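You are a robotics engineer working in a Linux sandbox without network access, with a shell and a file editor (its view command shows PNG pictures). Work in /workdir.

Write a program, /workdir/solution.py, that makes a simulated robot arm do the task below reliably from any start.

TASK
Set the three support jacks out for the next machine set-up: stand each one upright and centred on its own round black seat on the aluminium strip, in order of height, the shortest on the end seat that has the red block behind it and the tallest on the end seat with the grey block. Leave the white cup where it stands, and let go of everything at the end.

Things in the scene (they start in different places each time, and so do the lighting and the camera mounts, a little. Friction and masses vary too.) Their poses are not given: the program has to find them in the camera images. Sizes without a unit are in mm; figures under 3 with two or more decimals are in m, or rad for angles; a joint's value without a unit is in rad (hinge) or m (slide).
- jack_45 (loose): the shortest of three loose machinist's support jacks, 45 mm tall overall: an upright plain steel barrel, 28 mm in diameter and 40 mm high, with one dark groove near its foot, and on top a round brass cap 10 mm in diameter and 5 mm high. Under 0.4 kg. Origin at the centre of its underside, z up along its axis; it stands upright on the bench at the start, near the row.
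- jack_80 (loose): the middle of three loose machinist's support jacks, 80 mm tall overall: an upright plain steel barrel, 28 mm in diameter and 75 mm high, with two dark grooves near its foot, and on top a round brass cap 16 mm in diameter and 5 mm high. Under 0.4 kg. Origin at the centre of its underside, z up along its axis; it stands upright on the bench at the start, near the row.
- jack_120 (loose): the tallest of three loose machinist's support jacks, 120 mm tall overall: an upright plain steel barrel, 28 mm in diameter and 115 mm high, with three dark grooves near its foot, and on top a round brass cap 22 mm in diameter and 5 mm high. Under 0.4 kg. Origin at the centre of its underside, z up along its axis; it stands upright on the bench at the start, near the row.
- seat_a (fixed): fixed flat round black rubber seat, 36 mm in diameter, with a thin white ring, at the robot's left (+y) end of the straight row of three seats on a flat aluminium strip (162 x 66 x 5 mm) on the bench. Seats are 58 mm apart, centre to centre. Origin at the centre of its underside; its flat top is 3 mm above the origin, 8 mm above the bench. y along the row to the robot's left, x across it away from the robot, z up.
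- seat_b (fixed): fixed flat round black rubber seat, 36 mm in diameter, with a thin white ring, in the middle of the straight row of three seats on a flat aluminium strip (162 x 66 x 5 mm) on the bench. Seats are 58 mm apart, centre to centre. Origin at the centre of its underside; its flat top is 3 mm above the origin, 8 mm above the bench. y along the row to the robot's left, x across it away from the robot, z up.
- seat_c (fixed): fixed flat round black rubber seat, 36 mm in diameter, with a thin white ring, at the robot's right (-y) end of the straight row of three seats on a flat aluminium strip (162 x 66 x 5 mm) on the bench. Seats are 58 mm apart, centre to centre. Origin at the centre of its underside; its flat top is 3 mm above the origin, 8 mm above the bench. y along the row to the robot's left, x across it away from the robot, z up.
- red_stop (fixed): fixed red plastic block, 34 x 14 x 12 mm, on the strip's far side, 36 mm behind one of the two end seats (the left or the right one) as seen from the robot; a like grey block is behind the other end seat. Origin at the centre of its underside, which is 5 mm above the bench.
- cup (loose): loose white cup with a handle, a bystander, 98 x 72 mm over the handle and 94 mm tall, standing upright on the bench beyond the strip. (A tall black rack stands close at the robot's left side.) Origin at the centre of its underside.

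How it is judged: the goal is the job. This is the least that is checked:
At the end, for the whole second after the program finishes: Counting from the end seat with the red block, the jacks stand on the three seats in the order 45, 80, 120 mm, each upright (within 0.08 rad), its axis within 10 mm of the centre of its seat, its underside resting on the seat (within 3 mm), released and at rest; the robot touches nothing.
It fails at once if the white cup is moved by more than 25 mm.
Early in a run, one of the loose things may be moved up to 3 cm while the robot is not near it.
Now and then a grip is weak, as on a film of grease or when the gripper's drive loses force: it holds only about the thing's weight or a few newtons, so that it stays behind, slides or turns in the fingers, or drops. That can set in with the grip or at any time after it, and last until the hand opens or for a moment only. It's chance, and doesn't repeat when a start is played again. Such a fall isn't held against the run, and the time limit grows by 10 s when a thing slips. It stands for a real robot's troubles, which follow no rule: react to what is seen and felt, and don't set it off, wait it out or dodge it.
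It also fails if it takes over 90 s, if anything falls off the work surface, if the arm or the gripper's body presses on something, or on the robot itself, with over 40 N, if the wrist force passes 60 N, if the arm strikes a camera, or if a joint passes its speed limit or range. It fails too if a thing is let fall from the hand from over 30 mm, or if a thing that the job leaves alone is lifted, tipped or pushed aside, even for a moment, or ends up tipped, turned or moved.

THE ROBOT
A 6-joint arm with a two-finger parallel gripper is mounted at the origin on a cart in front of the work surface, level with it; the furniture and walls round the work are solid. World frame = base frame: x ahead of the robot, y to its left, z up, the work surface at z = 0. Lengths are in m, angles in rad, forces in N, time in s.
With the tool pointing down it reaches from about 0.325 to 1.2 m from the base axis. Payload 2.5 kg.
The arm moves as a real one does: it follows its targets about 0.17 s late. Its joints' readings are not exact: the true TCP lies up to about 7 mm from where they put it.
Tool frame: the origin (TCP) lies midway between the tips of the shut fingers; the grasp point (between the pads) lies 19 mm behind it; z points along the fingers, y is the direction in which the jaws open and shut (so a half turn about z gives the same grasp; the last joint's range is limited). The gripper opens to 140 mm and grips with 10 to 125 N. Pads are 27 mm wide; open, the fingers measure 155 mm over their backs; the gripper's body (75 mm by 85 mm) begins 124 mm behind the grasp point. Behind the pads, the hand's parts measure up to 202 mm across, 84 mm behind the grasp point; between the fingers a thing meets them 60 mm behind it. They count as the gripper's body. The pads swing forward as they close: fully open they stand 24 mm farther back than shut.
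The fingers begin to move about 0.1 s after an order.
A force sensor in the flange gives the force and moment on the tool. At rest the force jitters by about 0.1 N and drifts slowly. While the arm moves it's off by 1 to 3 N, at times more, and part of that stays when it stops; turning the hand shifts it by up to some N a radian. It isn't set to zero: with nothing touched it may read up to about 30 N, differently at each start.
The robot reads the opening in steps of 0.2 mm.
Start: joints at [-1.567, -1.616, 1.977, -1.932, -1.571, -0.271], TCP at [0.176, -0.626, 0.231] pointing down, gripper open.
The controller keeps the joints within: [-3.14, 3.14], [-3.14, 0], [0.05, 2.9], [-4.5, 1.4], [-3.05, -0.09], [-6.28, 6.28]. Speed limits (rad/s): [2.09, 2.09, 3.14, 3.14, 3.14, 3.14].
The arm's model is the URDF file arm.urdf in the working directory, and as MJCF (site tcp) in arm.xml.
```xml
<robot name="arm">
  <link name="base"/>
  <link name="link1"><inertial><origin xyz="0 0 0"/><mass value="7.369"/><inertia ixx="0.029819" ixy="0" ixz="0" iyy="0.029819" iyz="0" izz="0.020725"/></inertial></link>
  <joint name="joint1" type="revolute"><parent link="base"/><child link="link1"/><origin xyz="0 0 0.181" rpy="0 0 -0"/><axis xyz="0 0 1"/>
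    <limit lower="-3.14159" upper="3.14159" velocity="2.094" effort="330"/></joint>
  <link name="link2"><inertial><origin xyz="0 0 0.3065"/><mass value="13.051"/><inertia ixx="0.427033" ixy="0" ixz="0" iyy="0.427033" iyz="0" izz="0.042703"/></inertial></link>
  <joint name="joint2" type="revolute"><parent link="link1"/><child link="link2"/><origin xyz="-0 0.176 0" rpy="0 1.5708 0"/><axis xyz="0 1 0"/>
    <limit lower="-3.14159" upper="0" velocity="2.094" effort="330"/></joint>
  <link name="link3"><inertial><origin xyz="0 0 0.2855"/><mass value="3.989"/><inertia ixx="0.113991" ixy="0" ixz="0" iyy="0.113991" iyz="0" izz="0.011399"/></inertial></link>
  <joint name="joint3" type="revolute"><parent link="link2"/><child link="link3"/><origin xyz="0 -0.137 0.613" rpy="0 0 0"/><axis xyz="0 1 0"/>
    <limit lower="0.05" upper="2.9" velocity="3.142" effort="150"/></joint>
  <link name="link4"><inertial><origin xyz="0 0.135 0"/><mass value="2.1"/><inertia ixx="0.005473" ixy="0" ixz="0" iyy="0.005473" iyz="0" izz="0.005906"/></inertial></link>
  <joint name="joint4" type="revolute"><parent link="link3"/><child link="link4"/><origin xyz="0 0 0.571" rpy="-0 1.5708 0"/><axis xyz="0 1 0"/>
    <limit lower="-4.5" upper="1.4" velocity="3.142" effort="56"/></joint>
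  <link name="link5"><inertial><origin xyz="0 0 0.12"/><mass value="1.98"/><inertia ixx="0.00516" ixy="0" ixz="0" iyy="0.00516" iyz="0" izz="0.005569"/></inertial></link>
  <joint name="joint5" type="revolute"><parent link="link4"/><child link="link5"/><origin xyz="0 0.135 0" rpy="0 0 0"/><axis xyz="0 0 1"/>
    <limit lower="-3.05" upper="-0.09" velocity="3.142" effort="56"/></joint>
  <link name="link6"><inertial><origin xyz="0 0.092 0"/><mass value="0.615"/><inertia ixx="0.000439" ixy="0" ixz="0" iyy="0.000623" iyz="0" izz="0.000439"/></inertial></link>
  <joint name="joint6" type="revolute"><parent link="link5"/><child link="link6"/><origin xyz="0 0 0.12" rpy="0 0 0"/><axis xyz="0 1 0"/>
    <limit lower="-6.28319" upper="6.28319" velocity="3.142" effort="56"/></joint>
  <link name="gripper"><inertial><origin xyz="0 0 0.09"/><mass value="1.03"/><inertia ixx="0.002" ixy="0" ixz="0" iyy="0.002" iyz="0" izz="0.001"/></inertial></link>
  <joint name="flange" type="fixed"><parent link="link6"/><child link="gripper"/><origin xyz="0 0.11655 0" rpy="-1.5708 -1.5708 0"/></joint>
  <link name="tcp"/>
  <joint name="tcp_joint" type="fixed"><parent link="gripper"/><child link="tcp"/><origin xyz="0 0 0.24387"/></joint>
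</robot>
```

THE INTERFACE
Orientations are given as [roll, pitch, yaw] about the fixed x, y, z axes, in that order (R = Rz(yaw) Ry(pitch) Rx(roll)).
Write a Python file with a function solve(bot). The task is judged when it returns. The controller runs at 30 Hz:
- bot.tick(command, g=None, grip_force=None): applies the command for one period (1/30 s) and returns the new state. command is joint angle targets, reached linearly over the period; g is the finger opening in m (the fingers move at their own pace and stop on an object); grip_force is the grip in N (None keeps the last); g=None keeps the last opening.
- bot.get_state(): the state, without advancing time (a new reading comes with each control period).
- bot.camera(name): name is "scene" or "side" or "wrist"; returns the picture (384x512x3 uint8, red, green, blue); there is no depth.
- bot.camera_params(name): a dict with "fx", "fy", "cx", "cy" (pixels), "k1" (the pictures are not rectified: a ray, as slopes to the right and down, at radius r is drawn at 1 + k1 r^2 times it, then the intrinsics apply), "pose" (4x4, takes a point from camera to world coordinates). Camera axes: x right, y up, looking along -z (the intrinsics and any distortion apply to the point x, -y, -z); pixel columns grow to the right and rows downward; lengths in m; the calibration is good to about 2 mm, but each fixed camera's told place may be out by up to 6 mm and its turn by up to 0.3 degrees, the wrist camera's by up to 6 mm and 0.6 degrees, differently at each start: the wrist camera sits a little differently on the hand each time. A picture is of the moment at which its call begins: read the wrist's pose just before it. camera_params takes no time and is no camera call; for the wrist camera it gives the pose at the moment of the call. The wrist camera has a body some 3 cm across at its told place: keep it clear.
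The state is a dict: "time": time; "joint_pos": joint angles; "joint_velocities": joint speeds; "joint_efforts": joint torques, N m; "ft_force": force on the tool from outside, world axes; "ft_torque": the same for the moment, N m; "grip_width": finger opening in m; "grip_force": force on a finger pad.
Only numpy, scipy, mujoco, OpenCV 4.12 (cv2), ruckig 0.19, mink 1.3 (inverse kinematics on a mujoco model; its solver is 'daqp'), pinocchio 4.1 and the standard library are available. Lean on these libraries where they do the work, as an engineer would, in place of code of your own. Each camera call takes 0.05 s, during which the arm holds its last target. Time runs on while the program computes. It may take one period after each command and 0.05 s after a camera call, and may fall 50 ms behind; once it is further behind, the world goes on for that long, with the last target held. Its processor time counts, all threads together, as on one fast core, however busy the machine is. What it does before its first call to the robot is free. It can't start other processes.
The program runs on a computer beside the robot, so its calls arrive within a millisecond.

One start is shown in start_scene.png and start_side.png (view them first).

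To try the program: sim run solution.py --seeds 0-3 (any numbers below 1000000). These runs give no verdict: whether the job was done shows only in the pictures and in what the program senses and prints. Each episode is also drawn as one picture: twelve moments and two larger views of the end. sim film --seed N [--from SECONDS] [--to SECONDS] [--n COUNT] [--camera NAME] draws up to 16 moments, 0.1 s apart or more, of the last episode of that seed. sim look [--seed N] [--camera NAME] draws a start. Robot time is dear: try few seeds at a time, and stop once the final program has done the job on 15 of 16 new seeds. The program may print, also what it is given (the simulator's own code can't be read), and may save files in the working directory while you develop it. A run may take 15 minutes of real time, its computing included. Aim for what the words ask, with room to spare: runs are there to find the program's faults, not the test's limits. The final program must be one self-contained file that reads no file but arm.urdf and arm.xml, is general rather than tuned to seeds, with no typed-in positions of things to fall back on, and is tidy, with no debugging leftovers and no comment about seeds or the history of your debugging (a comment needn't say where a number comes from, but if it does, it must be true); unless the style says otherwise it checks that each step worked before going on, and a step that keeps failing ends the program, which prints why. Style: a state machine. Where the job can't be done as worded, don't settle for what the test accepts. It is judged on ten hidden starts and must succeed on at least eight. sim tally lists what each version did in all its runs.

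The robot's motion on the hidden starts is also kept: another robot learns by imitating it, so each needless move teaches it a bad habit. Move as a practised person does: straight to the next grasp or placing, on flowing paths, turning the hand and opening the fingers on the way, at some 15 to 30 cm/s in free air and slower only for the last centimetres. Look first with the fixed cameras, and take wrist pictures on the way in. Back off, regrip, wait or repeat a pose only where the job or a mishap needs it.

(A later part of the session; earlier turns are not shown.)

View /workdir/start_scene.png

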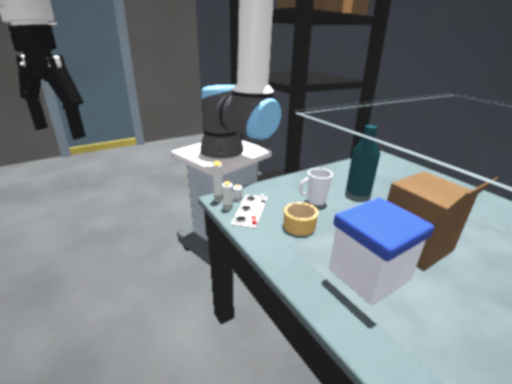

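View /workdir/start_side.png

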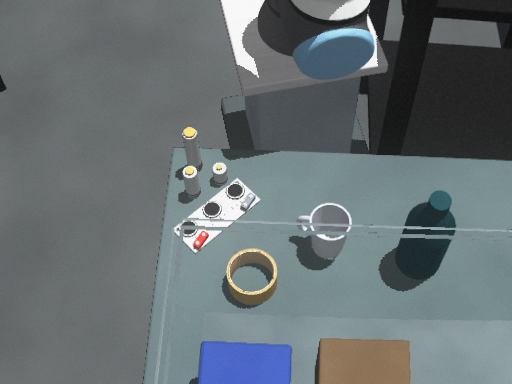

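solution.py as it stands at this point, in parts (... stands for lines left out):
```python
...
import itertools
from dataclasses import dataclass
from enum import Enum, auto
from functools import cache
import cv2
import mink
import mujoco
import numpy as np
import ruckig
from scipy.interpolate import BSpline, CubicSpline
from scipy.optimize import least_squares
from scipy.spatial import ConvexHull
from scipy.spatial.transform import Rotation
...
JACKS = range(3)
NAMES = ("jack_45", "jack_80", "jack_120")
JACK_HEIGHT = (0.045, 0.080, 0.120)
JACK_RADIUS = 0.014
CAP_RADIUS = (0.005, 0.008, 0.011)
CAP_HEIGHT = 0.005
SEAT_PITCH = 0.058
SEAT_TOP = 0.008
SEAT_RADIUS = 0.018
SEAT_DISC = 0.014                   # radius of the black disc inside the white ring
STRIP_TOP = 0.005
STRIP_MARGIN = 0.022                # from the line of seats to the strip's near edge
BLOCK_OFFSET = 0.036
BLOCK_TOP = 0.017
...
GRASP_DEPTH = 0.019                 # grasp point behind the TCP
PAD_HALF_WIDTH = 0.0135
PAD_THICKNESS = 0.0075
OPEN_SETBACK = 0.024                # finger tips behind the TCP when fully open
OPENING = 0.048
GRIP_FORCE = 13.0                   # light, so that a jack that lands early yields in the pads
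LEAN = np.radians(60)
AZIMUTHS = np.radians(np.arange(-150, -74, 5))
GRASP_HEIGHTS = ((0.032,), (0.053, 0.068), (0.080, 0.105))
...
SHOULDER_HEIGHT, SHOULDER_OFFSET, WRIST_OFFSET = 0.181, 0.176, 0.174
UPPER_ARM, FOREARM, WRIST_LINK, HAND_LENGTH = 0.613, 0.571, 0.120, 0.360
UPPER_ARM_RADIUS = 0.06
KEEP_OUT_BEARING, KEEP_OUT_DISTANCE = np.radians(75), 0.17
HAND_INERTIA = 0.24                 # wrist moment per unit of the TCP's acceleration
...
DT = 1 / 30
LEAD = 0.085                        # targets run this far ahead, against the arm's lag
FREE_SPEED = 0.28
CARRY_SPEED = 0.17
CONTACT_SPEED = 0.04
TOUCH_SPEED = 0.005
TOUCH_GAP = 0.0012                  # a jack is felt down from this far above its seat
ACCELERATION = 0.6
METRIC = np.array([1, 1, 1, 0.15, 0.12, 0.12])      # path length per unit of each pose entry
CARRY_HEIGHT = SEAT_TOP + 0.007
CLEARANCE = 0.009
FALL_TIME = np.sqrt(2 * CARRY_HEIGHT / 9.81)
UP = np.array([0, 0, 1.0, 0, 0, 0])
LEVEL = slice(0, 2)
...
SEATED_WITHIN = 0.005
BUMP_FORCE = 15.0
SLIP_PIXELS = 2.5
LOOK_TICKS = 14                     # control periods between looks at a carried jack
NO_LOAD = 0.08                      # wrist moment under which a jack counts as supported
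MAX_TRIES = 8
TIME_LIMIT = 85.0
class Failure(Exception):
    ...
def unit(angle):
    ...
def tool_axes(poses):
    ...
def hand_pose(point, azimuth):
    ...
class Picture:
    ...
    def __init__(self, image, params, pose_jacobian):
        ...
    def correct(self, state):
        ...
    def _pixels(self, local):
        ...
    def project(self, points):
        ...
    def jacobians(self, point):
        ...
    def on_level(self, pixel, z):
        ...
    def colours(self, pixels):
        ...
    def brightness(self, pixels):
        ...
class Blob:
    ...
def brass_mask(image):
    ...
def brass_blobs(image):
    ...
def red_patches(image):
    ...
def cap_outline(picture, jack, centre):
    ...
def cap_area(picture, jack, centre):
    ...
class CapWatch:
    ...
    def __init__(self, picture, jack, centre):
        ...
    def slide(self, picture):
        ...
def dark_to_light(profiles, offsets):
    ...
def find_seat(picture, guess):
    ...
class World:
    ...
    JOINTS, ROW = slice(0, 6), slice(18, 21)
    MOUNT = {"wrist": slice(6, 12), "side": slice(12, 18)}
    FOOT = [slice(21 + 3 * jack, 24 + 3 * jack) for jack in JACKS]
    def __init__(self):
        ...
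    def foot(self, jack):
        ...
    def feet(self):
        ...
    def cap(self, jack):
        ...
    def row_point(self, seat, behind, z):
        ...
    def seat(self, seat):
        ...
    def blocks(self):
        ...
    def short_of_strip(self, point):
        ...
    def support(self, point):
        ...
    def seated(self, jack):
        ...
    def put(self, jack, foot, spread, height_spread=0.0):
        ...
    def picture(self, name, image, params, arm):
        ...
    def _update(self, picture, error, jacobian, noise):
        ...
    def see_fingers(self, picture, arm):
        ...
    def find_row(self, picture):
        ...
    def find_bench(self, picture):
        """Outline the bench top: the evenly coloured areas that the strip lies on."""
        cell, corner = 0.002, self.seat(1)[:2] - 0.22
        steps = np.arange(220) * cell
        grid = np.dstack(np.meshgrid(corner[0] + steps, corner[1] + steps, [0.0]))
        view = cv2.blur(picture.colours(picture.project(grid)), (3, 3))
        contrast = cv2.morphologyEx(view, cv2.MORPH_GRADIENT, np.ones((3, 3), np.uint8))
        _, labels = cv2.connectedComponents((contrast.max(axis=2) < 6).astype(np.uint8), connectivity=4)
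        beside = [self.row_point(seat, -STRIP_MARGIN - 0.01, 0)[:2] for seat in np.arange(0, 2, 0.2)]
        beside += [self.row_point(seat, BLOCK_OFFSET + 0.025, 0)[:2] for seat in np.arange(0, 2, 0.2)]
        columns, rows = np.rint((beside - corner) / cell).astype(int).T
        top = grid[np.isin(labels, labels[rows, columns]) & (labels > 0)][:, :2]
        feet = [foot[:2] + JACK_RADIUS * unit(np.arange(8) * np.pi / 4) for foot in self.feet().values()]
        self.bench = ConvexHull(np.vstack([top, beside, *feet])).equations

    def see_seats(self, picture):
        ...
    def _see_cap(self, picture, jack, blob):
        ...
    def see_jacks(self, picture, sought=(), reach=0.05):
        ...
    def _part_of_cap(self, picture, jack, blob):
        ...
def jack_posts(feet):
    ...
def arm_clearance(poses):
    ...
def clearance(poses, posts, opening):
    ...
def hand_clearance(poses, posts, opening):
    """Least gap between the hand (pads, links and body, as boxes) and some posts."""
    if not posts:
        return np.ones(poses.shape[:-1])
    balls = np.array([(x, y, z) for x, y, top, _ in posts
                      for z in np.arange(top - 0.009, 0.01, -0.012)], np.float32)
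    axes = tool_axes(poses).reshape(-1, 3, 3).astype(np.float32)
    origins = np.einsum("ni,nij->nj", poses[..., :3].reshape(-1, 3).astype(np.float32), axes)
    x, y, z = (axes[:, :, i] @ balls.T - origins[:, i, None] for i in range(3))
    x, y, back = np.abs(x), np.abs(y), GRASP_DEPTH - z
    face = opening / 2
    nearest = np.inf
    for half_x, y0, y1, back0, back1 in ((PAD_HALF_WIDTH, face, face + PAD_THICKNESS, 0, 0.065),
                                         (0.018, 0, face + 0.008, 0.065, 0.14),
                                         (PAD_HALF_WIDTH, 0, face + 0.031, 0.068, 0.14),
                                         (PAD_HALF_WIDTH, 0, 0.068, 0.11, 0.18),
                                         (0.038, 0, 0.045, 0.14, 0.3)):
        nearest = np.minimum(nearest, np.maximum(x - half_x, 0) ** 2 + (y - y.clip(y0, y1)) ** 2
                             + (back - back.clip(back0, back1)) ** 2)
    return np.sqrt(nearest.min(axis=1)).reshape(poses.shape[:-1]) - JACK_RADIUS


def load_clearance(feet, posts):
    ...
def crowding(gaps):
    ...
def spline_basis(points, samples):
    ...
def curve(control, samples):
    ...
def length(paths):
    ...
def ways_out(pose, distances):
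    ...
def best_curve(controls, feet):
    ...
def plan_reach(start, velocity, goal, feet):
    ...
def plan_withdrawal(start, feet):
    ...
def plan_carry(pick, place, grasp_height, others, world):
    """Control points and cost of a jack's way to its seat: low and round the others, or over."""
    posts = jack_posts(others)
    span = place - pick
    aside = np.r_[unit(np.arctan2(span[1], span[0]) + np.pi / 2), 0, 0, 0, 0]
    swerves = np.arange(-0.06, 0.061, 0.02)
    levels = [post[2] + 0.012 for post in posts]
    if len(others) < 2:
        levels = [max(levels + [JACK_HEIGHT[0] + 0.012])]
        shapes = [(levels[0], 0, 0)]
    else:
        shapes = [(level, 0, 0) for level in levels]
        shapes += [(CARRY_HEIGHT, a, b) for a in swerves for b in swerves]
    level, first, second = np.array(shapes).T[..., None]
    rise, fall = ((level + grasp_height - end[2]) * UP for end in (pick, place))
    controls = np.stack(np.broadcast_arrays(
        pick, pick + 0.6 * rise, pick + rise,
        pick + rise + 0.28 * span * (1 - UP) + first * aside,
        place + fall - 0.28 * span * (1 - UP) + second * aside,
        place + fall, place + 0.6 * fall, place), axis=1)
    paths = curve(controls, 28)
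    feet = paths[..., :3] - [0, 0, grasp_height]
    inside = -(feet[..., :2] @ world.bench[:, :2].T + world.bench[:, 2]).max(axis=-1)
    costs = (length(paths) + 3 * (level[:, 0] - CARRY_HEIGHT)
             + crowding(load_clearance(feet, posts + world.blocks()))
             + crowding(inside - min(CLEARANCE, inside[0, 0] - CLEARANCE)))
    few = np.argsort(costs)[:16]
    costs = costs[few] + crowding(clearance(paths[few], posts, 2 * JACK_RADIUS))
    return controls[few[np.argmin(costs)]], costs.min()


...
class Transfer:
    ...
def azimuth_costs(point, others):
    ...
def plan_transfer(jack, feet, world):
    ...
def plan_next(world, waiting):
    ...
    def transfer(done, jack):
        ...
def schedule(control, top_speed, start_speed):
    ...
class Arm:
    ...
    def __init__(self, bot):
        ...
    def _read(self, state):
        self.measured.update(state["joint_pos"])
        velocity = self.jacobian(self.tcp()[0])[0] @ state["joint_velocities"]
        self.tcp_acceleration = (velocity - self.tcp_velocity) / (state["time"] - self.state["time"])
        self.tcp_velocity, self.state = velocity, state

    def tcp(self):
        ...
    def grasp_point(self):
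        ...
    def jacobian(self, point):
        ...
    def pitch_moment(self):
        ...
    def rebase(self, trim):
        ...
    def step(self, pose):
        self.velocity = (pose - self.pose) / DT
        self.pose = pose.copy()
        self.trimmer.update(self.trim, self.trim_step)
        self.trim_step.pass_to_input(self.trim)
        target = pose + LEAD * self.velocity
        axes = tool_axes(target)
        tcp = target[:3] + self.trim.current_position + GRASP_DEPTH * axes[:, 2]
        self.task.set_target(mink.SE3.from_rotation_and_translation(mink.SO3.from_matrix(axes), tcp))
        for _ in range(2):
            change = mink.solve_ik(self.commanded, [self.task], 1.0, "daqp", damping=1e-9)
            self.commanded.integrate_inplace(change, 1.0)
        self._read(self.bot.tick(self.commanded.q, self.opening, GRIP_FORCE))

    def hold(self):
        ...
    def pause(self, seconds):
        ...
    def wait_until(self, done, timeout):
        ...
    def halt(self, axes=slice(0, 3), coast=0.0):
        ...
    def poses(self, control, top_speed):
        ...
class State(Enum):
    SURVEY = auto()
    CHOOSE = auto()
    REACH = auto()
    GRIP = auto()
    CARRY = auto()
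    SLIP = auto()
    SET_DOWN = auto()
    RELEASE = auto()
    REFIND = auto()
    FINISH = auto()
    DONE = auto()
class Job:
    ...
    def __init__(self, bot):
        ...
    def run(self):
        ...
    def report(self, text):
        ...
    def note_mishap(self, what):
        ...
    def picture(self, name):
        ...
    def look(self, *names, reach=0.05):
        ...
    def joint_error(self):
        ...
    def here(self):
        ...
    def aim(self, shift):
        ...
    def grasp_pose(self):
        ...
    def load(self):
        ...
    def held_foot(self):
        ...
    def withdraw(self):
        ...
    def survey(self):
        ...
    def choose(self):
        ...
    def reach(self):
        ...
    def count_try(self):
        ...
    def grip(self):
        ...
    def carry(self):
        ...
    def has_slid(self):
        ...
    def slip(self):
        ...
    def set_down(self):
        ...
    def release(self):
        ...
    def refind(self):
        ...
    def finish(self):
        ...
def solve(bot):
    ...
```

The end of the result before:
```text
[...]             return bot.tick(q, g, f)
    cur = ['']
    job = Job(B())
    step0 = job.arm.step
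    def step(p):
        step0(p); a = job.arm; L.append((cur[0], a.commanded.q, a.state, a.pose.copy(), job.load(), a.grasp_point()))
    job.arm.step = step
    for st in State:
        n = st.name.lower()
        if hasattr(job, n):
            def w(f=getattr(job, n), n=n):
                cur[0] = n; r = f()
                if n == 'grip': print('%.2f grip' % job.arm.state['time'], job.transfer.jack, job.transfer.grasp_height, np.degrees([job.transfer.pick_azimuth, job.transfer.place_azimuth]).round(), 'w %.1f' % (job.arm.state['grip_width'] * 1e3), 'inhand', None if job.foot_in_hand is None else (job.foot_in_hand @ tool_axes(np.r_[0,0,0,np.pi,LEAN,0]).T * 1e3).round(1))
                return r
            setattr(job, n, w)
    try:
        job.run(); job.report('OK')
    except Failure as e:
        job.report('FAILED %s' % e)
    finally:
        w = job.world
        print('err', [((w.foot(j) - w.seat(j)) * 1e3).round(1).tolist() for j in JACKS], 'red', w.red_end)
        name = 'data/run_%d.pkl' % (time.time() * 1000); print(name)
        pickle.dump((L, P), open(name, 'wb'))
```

```bash
cd /workdir && sed -n 1098,1200p solution.py; awk 'length>100{print FILENAME": "FNR}' solution.py
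```

```text
            self.arm.pause(0.2)
            world.put(jack, guess, 0.012, 0.004)
            sightings = sum(jack in self.look(name, reach=0.1)[0] for name in ("side", "wrist"))
            if sightings >= needed:
                foot = world.foot(jack)
                world.put(jack, np.r_[foot[:2], world.support(foot)], 0.003)
                return State.CHOOSE
        raise Failure(f"{NAMES[jack]} no longer stands upright in view")

    def finish(self):
        """Draw the hand back and check the whole row."""
        confirmed = set()
        for _ in range(2):
            self.withdraw()
            confirmed |= self.look("side", "wrist")[0]
            if not all(self.world.seated(jack) for jack in self.world.found):
                return State.CHOOSE
            if confirmed == set(JACKS):
                return State.DONE
        missing = ", ".join(NAMES[jack] for jack in JACKS if jack not in confirmed)
        raise Failure(f"not to be seen standing: {missing}")


def solve(bot):
    job = Job(bot)
    try:
        job.run()
        job.report("all three jacks stand on their seats")
    except Failure as failure:
        job.report(f"stopped: {failure}")
solution.py: 421
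solution.py: 422
solution.py: 423
solution.py: 426
solution.py: 746
solution.py: 782
```

```bash
cd /workdir && python - <<'E'
s=open('solution.py').read()
def r(a,b):
    global s
    assert s.count(a)==1,a
    s=s.replace(a,b)
r('''        _, labels = cv2.connectedComponents((contrast.max(axis=2) < 6).astype(np.uint8), connectivity=4)
        beside = [self.row_point(seat, -STRIP_MARGIN - 0.01, 0)[:2] for seat in np.arange(0, 2, 0.2)]
        beside += [self.row_point(seat, BLOCK_OFFSET + 0.025, 0)[:2] for seat in np.arange(0, 2, 0.2)]
''','''        even = (contrast.max(axis=2) < 6).astype(np.uint8)
        _, labels = cv2.connectedComponents(even, connectivity=4)
        beside = [self.row_point(seat, behind, 0)[:2] for seat in np.arange(0, 2, 0.2)
                  for behind in (-STRIP_MARGIN - 0.01, BLOCK_OFFSET + 0.025)]
''')
r('''        feet = [foot[:2] + JACK_RADIUS * unit(np.arange(8) * np.pi / 4) for foot in self.feet().values()]
''','''        rim = JACK_RADIUS * unit(np.arange(8) * np.pi / 4)
        feet = [foot[:2] + rim for foot in self.feet().values()]
''')
r('''        self.tcp_acceleration = (velocity - self.tcp_velocity) / (state["time"] - self.state["time"])
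''','''        elapsed = state["time"] - self.state["time"]
        self.tcp_acceleration = (velocity - self.tcp_velocity) / elapsed
''')
r('''        self.task.set_target(mink.SE3.from_rotation_and_translation(mink.SO3.from_matrix(axes), tcp))
''','''        rotation = mink.SO3.from_matrix(axes)
        self.task.set_target(mink.SE3.from_rotation_and_translation(rotation, tcp))
''')
r('''    nearest = np.inf
    for half_x''','''    nearest = np.inf
    # Each box: half its thickness, its span to either side, and its span back from the TCP.
    for half_x''')
r('''    if len(others) < 2:
        levels = [max(levels + [JACK_HEIGHT[0] + 0.012])]
        shapes = [(levels[0], 0, 0)]
''','''    if len(others) < 2:     # a jack has not been seen yet and may stand in the way
        shapes = [(max(levels + [JACK_HEIGHT[0] + 0.012]), 0, 0)]
''')
open('solution.py','w').write(s)
E
awk 'length>100{print FNR}' solution.py; grep -n -i 'seed\|debug\|todo' solution.py; python -m pyflakes solution.py 2>&1 | head; sim run solution.py --seeds 100-103
```

```text
seed 100: ran (14.55 s)
  peaks (forces smoothed over 0.04 s; joint_speed as a share of its limit): {'wrist_N': 10.48, 'joint_speed': 0.55}
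  printed:
      1.4 s  jack_120 found in a new place
     13.2 s  all three jacks stand on their seats
seed 101: ran (15.43 s)
  peaks (forces smoothed over 0.04 s; joint_speed as a share of its limit): {'wrist_N': 9.37, 'joint_speed': 0.58}
  printed:
     14.0 s  stopped: not to be seen standing: jack_45
seed 102: ran (15.03 s)
  peaks (forces smoothed over 0.04 s; joint_speed as a share of its limit): {'wrist_N': 12.56, 'joint_speed': 0.53}
  printed:
     11.4 s  jack_45: it slips in the fingers
     13.6 s  all three jacks stand on their seats
seed 103: ran (17.2 s)
  peaks (forces smoothed over 0.04 s; joint_speed as a share of its limit): {'wrist_N': 24.48, 'joint_speed': 0.57}
  printed:
      5.7 s  jack_120 found in a new place
     11.2 s  jack_80: it slips in the fingers
     15.8 s  all three jacks stand on their seats
seed 100 drawn, picture: /workdir/pics/film_43_100.png
seed 101 drawn, picture: /workdir/pics/film_43_101.png
seed 102 drawn, picture: /workdir/pics/film_43_102.png
seed 103 drawn, picture: /workdir/pics/film_43_103.png
4 run
```

View /workdir/pics/film_43_101.png

View /workdir/pics/film_43_103.png

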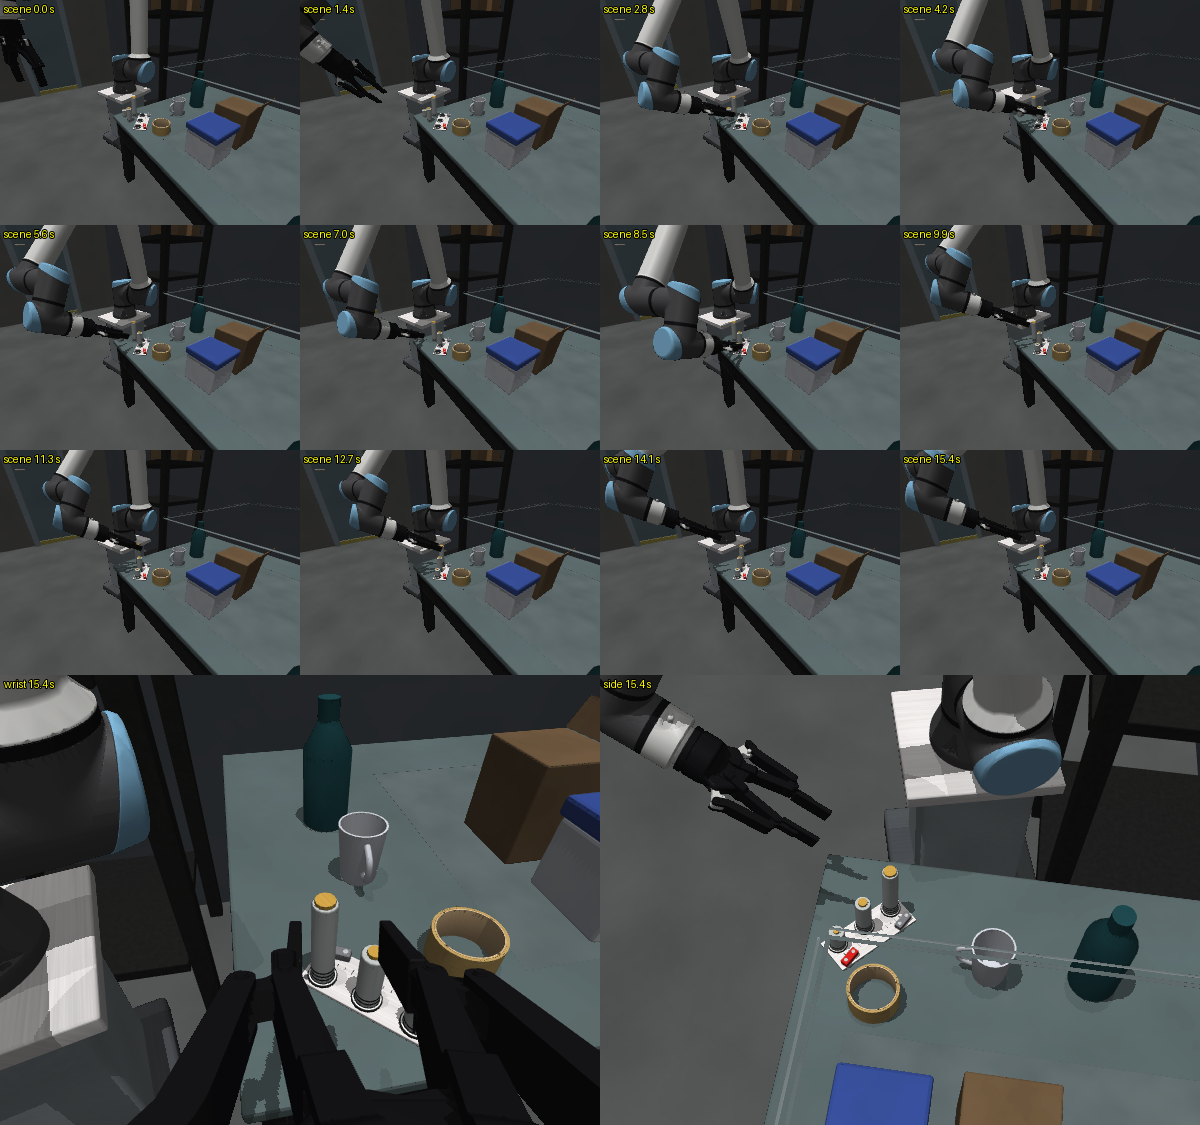

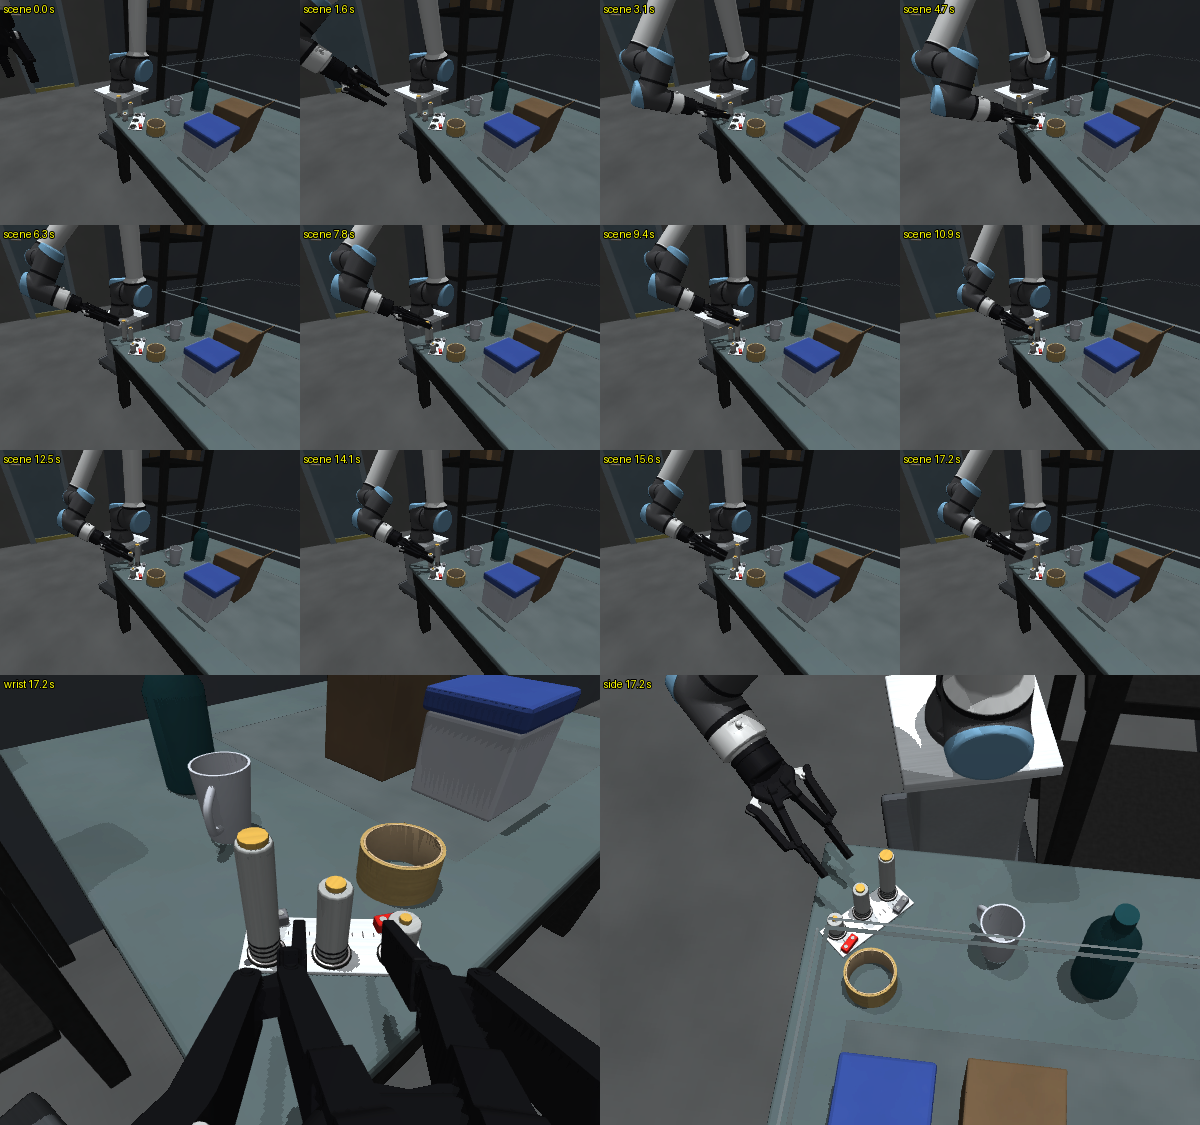

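```bash
cd /workdir && sim film --seed 103 --from 10.2 --to 13.2 --n 16 --camera wrist; sim film --seed 102 --from 10.2 --to 12.5 --n 16 --camera wrist
```

```text
picture: /workdir/pics/part_2_103.png
picture: /workdir/pics/part_3_102.png
```

View /workdir/pics/part_2_103.png

View /workdir/pics/part_3_102.png

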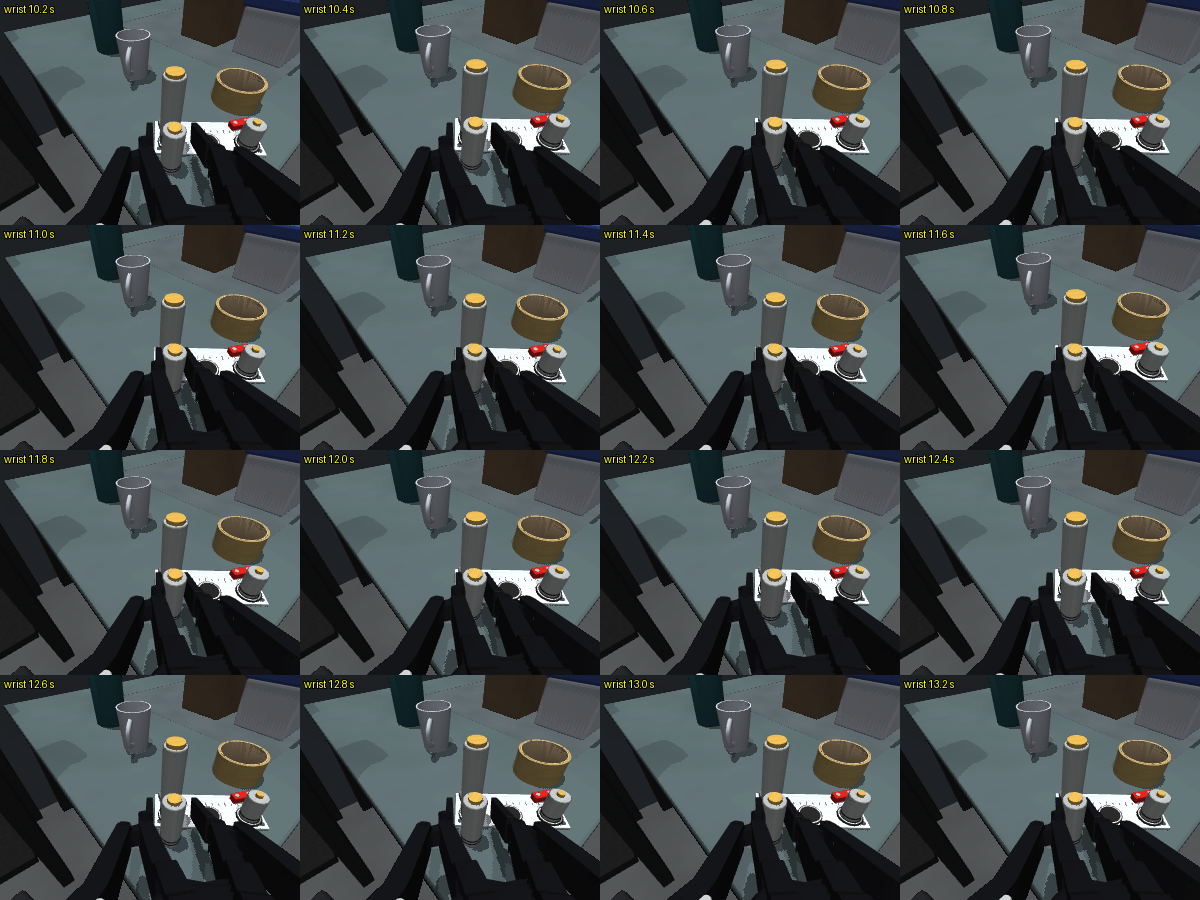

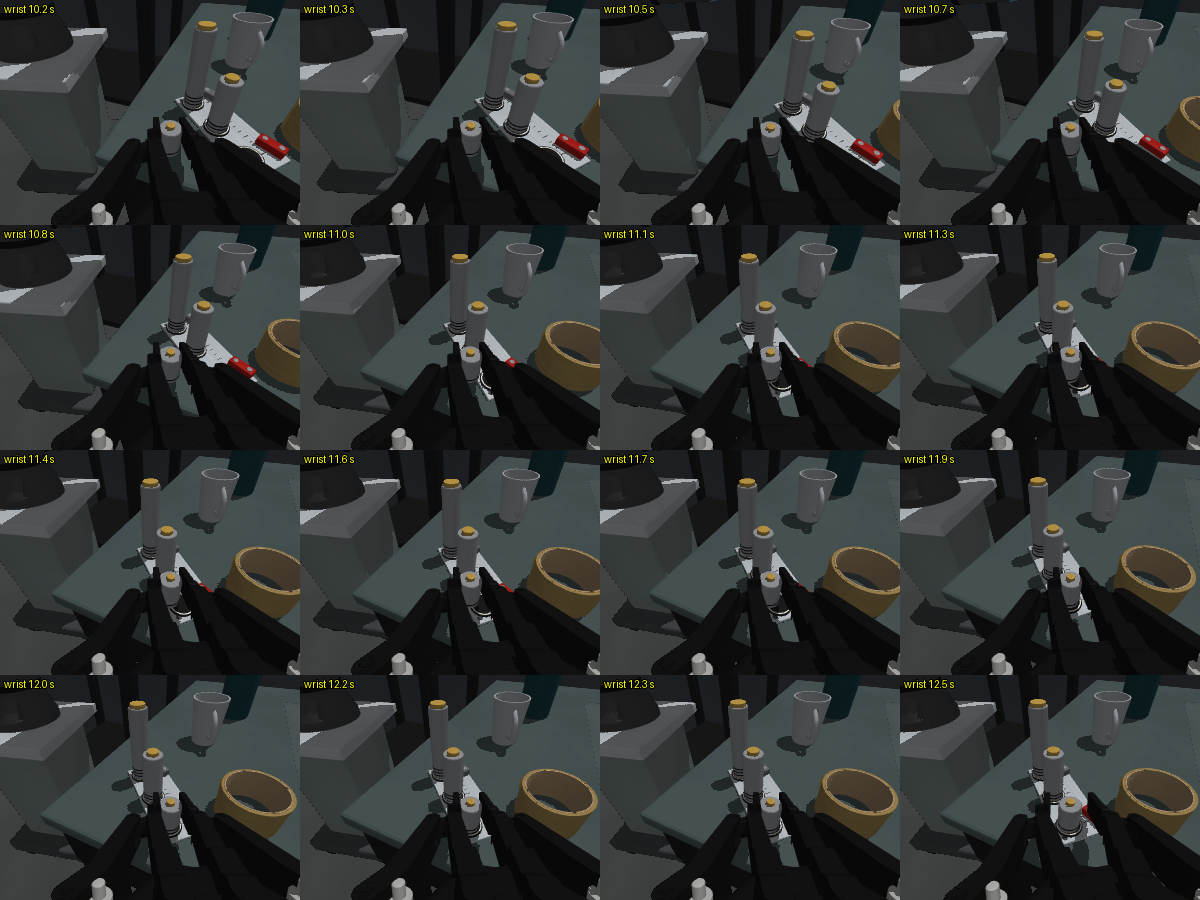

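```bash
cd /workdir && python - <<'E'
s=open('solution.py').read()
a=s.index('    def finish(self):'); b=s.index('def solve(bot)')
s=s[:a]+'''    def finish(self):
        """Draw the hand back and check the whole row."""
        world = self.world
        for _ in range(2):
            self.withdraw()
            unseen = set(JACKS) - self.look("side", "wrist")[0]
            if not all(world.seated(jack) for jack in world.found):
                return State.CHOOSE
            # A jack whose cap is hidden now was checked when let go; its seat must stay covered.
            missing = [NAMES[jack] for jack in unseen if jack not in world.found
                       or find_seat(self.picture("side"), world.seat(jack))]
            if not missing:
                return State.DONE
        raise Failure(f"not to be seen standing: {', '.join(missing)}")


'''+s[b:]
open('solution.py','w').write(s)
E
cat solution.py wrap.txt > dev.py; sim run dev.py --seeds 101-103; cat show.py
```

```text
seed 101: ran (14.55 s)
  peaks (forces smoothed over 0.04 s; joint_speed as a share of its limit): {'wrist_N': 9.37, 'joint_speed': 0.58}
  printed:
    3.12 grip 1 0.053 [-100. -100.] w 25.9 inhand [ -0.2   0.  -53.1]
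    6.67 grip 0 0.032 [-85. -80.] w 25.9 inhand [ -0.2   0.  -32.1]
    10.65 grip 2 0.105 [-115. -115.] w 26.9 inhand [-1.000e-01  0.000e+00 -1.052e+02]
     13.1 s  OK
    err [[-0.3, 0.7, 0.0], [-0.5, -0.0, 0.0], [-0.6, 0.3, 0.0]] red -1
    data/run_1799227054376.pkl
seed 102: ran (13.9 s)
  peaks (forces smoothed over 0.04 s; joint_speed as a share of its limit): {'wrist_N': 15.47, 'joint_speed': 0.53}
  printed:
    3.12 grip 2 0.105 [-115. -115.] w 27.1 inhand [-1.00e-01  0.00e+00 -1.05e+02]
    6.23 grip 1 0.068 [-80. -80.] w 25.9 inhand [ -0.   0. -68.]
    9.85 grip 0 0.032 [-85. -80.] w 25.9 inhand [ -0.1   0.  -32.1]
     12.5 s  OK
    err [[-0.7, -0.1, 0.0], [-0.4, -0.1, 0.0], [-0.7, 0.3, 0.0]] red -1
    data/run_1799227054845.pkl
seed 103: ran (14.72 s)
  peaks (forces smoothed over 0.04 s; joint_speed as a share of its limit): {'wrist_N': 8.81, 'joint_speed': 0.57}
  printed:
    3.15 grip 0 0.032 [-105. -105.] w 25.9 inhand [ -0.2   0.  -32.1]
      5.7 s  jack_120 found in a new place
    6.95 grip 2 0.105 [-125. -125.] w 26.9 inhand [  -0.2    0.  -105.2]
    10.62 grip 1 0.053 [-145. -140.] w 25.9 inhand [ -0.3   0.  -53.2]
     13.3 s  OK
    err [[-0.3, 0.3, 0.0], [-0.4, 0.5, 0.0], [-1.4, 0.8, 0.0]] red -1
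    data/run_1799227053743.pkl
seed 101 drawn, picture: /workdir/pics/film_46_101.png
seed 102 drawn, picture: /workdir/pics/film_46_102.png
seed 103 drawn, picture: /workdir/pics/film_46_103.png
3 run
import pickle,sys,numpy as np,cv2
np.set_printoptions(precision=1,suppress=True,linewidth=200)
L,P=pickle.load(open(sys.argv[1],'rb'));t0,t1=map(float,sys.argv[2:4]);F0=None
for n,q,s,p,ld,g in L:
    if t0<=s['time']<=t1:
        if F0 is None:F0=s['ft_force']
        print('%.2f %-8s'%(s['time'],n),p[:3]*1e3,g*1e3,'load %.2f'%ld,s['ft_force']-F0,'w %.1f f %.1f'%(s['grip_width']*1e3,s['grip_force']))
W=[]
for p in P:
    if t0<=p['s']['time']<=t1:
        im=p['im'][...,::-1].copy()
        if p['n']=='side': im=cv2.resize(im[80:272,100:356],None,fx=2,fy=2)
        cv2.putText(im,'%.2f'%p['s']['time'],(5,20),0,.7,(0,255,255),2);W.append(im)
W=W[:20]
while len(W)%4: W.append(W[0]*0)
if W: cv2.imwrite('a.png',np.vstack([np.hstack(W[i:i+4]) for i in range(0,len(W),4)]))
```

```bash
cd /workdir && sim run solution.py --seeds 200-203; sim run solution.py --seeds 204-207
```

```text
seed 200: ran (15.58 s)
  peaks (forces smoothed over 0.04 s; joint_speed as a share of its limit): {'wrist_N': 13.83, 'joint_speed': 0.56}
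  printed:
      1.5 s  jack_80 found in a new place
     14.2 s  all three jacks stand on their seats
seed 201: ran (14.58 s)
  peaks (forces smoothed over 0.04 s; joint_speed as a share of its limit): {'wrist_N': 13.61, 'joint_speed': 0.59}
  printed:
     13.2 s  all three jacks stand on their seats
seed 202: ran (14.83 s)
  peaks (forces smoothed over 0.04 s; joint_speed as a share of its limit): {'wrist_N': 8.75, 'joint_speed': 0.52}
  printed:
      2.0 s  jack_120 found in a new place
     13.4 s  all three jacks stand on their seats
seed 203: ran (14.42 s)
  peaks (forces smoothed over 0.04 s; joint_speed as a share of its limit): {'wrist_N': 14.87, 'joint_speed': 0.57}
  printed:
      1.5 s  jack_45 found in a new place
     13.0 s  all three jacks stand on their seats
seed 200 drawn, picture: /workdir/pics/film_50_200.png
seed 201 drawn, picture: /workdir/pics/film_50_201.png
seed 202 drawn, picture: /workdir/pics/film_50_202.png
seed 203 drawn, picture: /workdir/pics/film_50_203.png
4 run
seed 204: ran (14.67 s)
  peaks (forces smoothed over 0.04 s; joint_speed as a share of its limit): {'wrist_N': 10.6, 'joint_speed': 0.56}
  printed:
     13.3 s  all three jacks stand on their seats
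seed 205: ran (19.93 s)
  peaks (forces smoothed over 0.04 s; joint_speed as a share of its limit): {'wrist_N': 22.86, 'joint_speed': 0.52}
  printed:
      1.9 s  jack_120 found in a new place
      4.5 s  jack_120: it slips in the fingers
     10.7 s  jack_80: it slips in the fingers
     18.5 s  all three jacks stand on their seats
seed 206: ran (14.42 s)
  peaks (forces smoothed over 0.04 s; joint_speed as a share of its limit): {'wrist_N': 13.71, 'joint_speed': 0.59}
  printed:
      1.5 s  jack_45 found in a new place
     13.0 s  all three jacks stand on their seats
seed 207: ran (14.23 s)
  peaks (forces smoothed over 0.04 s; joint_speed as a share of its limit): {'wrist_N': 11.78, 'joint_speed': 0.52}
  printed:
      5.9 s  jack_45 found in a new place
     12.8 s  all three jacks stand on their seats
seed 204 drawn, picture: /workdir/pics/film_54_204.png
seed 205 drawn, picture: /workdir/pics/film_54_205.png
seed 206 drawn, picture: /workdir/pics/film_54_206.png
seed 207 drawn, picture: /workdir/pics/film_54_207.png
4 run
```

```bash
cd /workdir && sim run solution.py --seeds 208-211; sim run solution.py --seeds 212-215
```

```text
seed 208: ran (14.83 s)
  peaks (forces smoothed over 0.04 s; joint_speed as a share of its limit): {'wrist_N': 10.6, 'joint_speed': 0.56}
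  printed:
     13.4 s  all three jacks stand on their seats
seed 209: ran (14.52 s)
  peaks (forces smoothed over 0.04 s; joint_speed as a share of its limit): {'wrist_N': 7.58, 'joint_speed': 0.59}
  printed:
      2.0 s  jack_45 found in a new place
     13.1 s  all three jacks stand on their seats
seed 210: ran (15.37 s)
  peaks (forces smoothed over 0.04 s; joint_speed as a share of its limit): {'wrist_N': 8.74, 'joint_speed': 0.58}
  printed:
      1.9 s  jack_80 found in a new place
     14.0 s  all three jacks stand on their seats
seed 211: ran (14.28 s)
  peaks (forces smoothed over 0.04 s; joint_speed as a share of its limit): {'wrist_N': 11.2, 'joint_speed': 0.57}
  printed:
      1.5 s  jack_80 found in a new place
     12.9 s  all three jacks stand on their seats
seed 208 drawn, picture: /workdir/pics/film_58_208.png
seed 209 drawn, picture: /workdir/pics/film_58_209.png
seed 210 drawn, picture: /workdir/pics/film_58_210.png
seed 211 drawn, picture: /workdir/pics/film_58_211.png
4 run
seed 212: ran (14.65 s)
  peaks (forces smoothed over 0.04 s; joint_speed as a share of its limit): {'wrist_N': 12.05, 'joint_speed': 0.52}
  printed:
      1.6 s  jack_120 found in a new place
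     13.2 s  all three jacks stand on their seats
seed 213: ran (14.33 s)
  peaks (forces smoothed over 0.04 s; joint_speed as a share of its limit): {'wrist_N': 20.48, 'joint_speed': 0.59}
  printed:
      5.6 s  jack_80 found in a new place
     12.9 s  all three jacks stand on their seats
seed 214: ran (14.15 s)
  peaks (forces smoothed over 0.04 s; joint_speed as a share of its limit): {'wrist_N': 8.89, 'joint_speed': 0.59}
  printed:
     12.8 s  all three jacks stand on their seats
seed 215: ran (14.38 s)
  peaks (forces smoothed over 0.04 s; joint_speed as a share of its limit): {'wrist_N': 9.59, 'joint_speed': 0.6}
  printed:
     13.0 s  all three jacks stand on their seats
seed 212 drawn, picture: /workdir/pics/film_62_212.png
seed 213 drawn, picture: /workdir/pics/film_62_213.png
seed 214 drawn, picture: /workdir/pics/film_62_214.png
seed 215 drawn, picture: /workdir/pics/film_62_215.png
4 run
```

```bash
cd /workdir && python - <<'E'
import cv2,glob,numpy as np
S=[];W=[]
for s in range(200,216):
    im=cv2.imread(sorted(glob.glob(f'pics/film_*_{s}.png'))[-1])
    a=cv2.resize(im[820:1030,780:1060],(400,300),interpolation=cv2.INTER_CUBIC); b=cv2.resize(im[675:,:600],(400,300),interpolation=cv2.INTER_AREA)
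    for x in (a,b): cv2.putText(x,str(s),(330,25),0,.8,(0,255,255),2)
    S.append(a);W.append(b)
for n,L in (('ends_side',S),('ends_wrist',W)):
    cv2.imwrite(n+'.png',np.vstack([np.hstack(L[i:i+4]) for i in range(0,16,4)]))
E
sim tally
```

View /workdir/ends_side.png

View /workdir/ends_wrist.png

```text
versions 1-1: 2 runs
version 2, ex1.py: 3 runs, on seeds 2-4; peak wrist force 9 N, highest fall 0 mm, largest shift of a thing to be left alone 0 mm
version 3, ex2.py: 1 runs, on seeds 5; peak wrist force 48 N, highest fall 0 mm, largest shift of a thing to be left alone 0 mm
version 4, ex3.py: 3 runs, on seeds 2-3,6; peak wrist force 1 N, highest fall 0 mm, largest shift of a thing to be left alone 0 mm
version 5, dev.py: 2 runs, on seeds 2-3; peak wrist force 40 N, highest fall 0 mm, largest shift of a thing to be left alone 0 mm
version 6, dev.py: 6 runs, on seeds 6-11; peak wrist force 16 N, highest fall 562 mm, largest shift of a thing to be left alone 0 mm
version 7, dev.py: 8 runs, on seeds 11-18; peak wrist force 61 N, highest fall 0 mm, largest shift of a thing to be left alone 0 mm
version 8, dev.py: 6 runs, on seeds 19-24; peak wrist force 14 N, highest fall 0 mm, largest shift of a thing to be left alone 0 mm
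version 9, inj.py: 4 runs, on seeds 30-33; peak wrist force 40 N, highest fall 7 mm, largest shift of a thing to be left alone 0 mm
version 10, inj.py: 4 runs, on seeds 34-37; peak wrist force 17 N, highest fall 8 mm, largest shift of a thing to be left alone 0 mm
version 11, solution.py: 4 runs, on seeds 100-103; peak wrist force 24 N, highest fall 0 mm, largest shift of a thing to be left alone 0 mm
version 12, dev.py: 3 runs, on seeds 101-103; peak wrist force 16 N, highest fall 0 mm, largest shift of a thing to be left alone 0 mm
version 13, solution.py as it stands: 16 runs, on seeds 200-215; peak wrist force 23 N, highest fall 0 mm, largest shift of a thing to be left alone 0 mm
```

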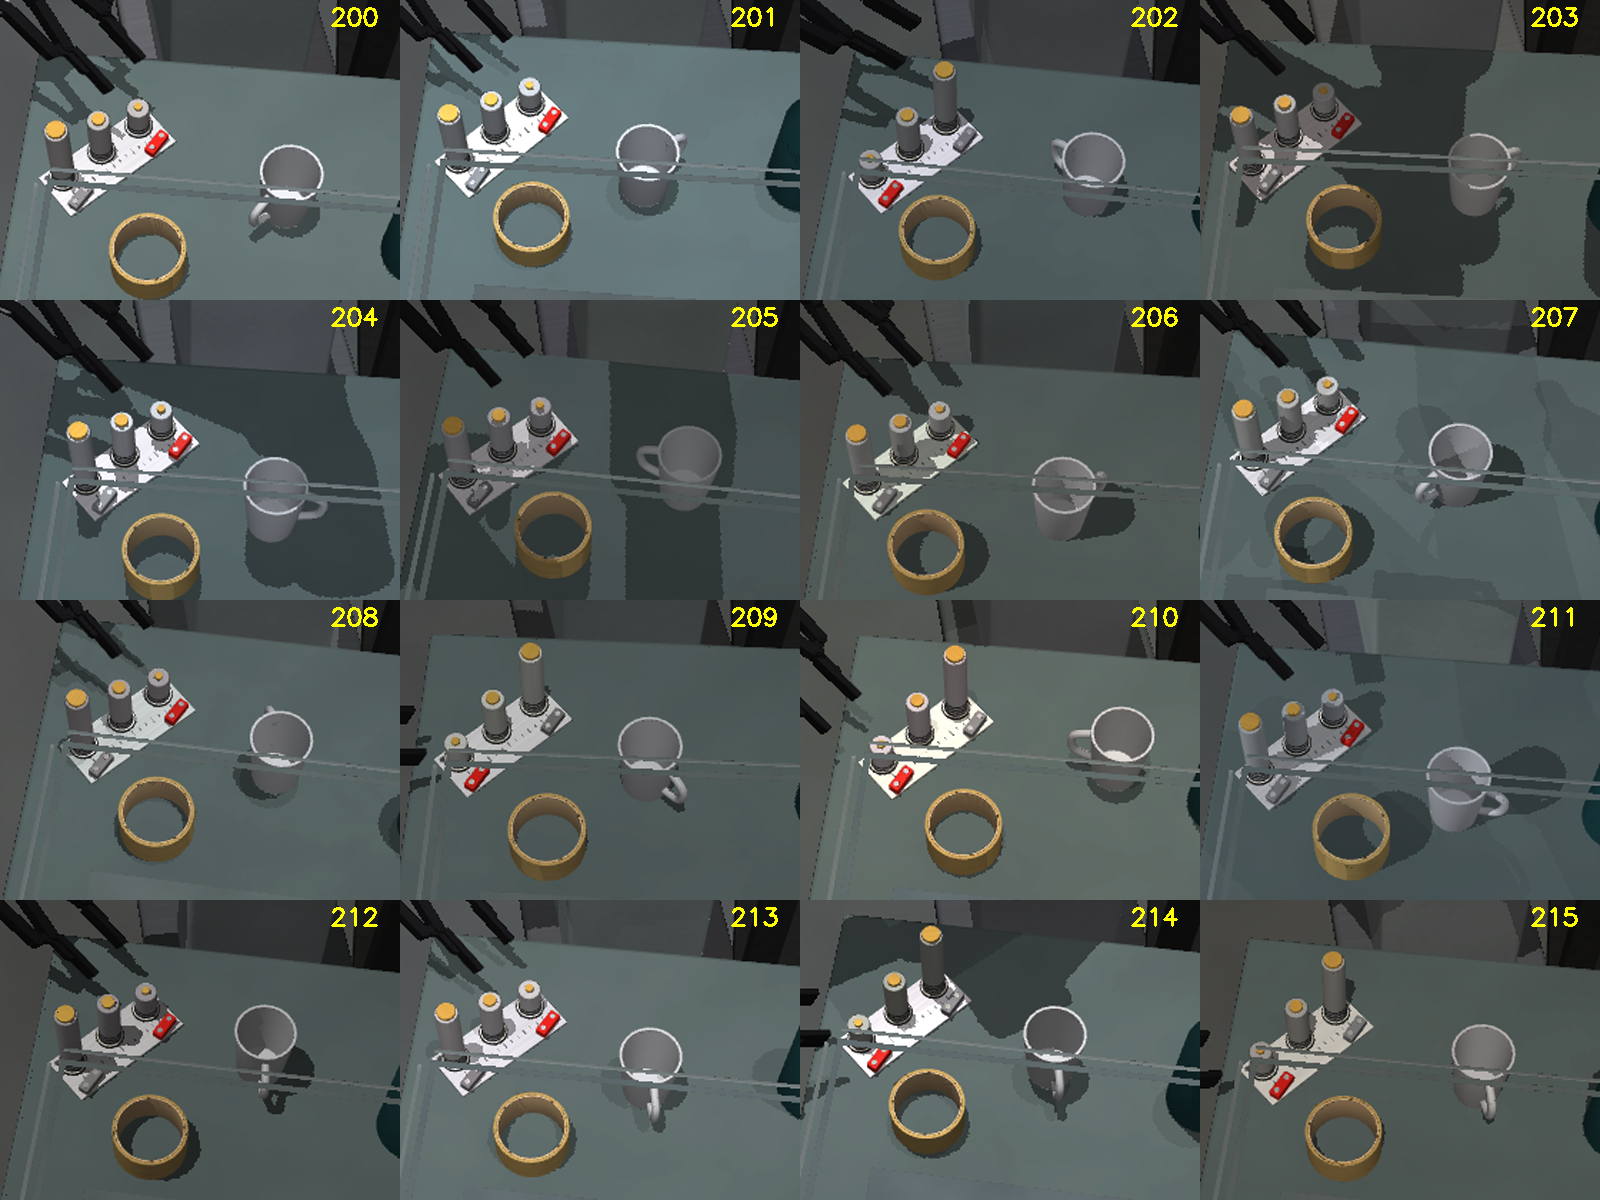

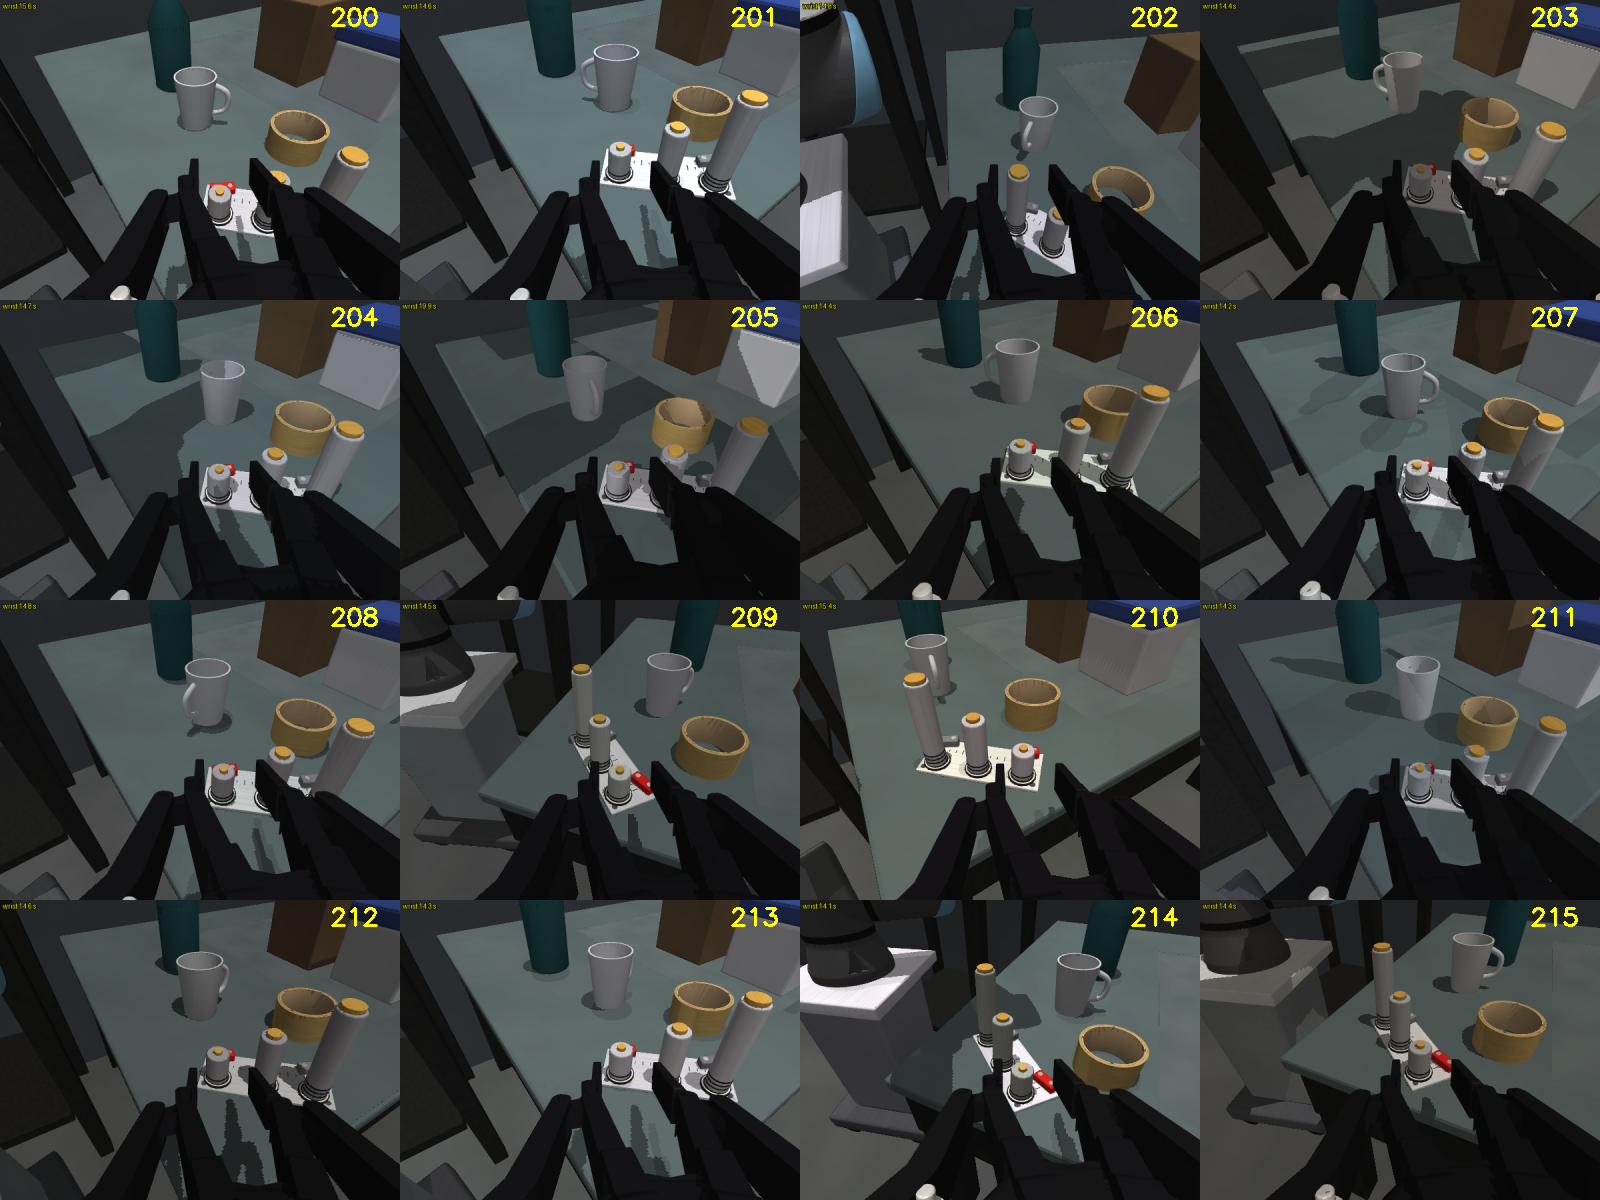

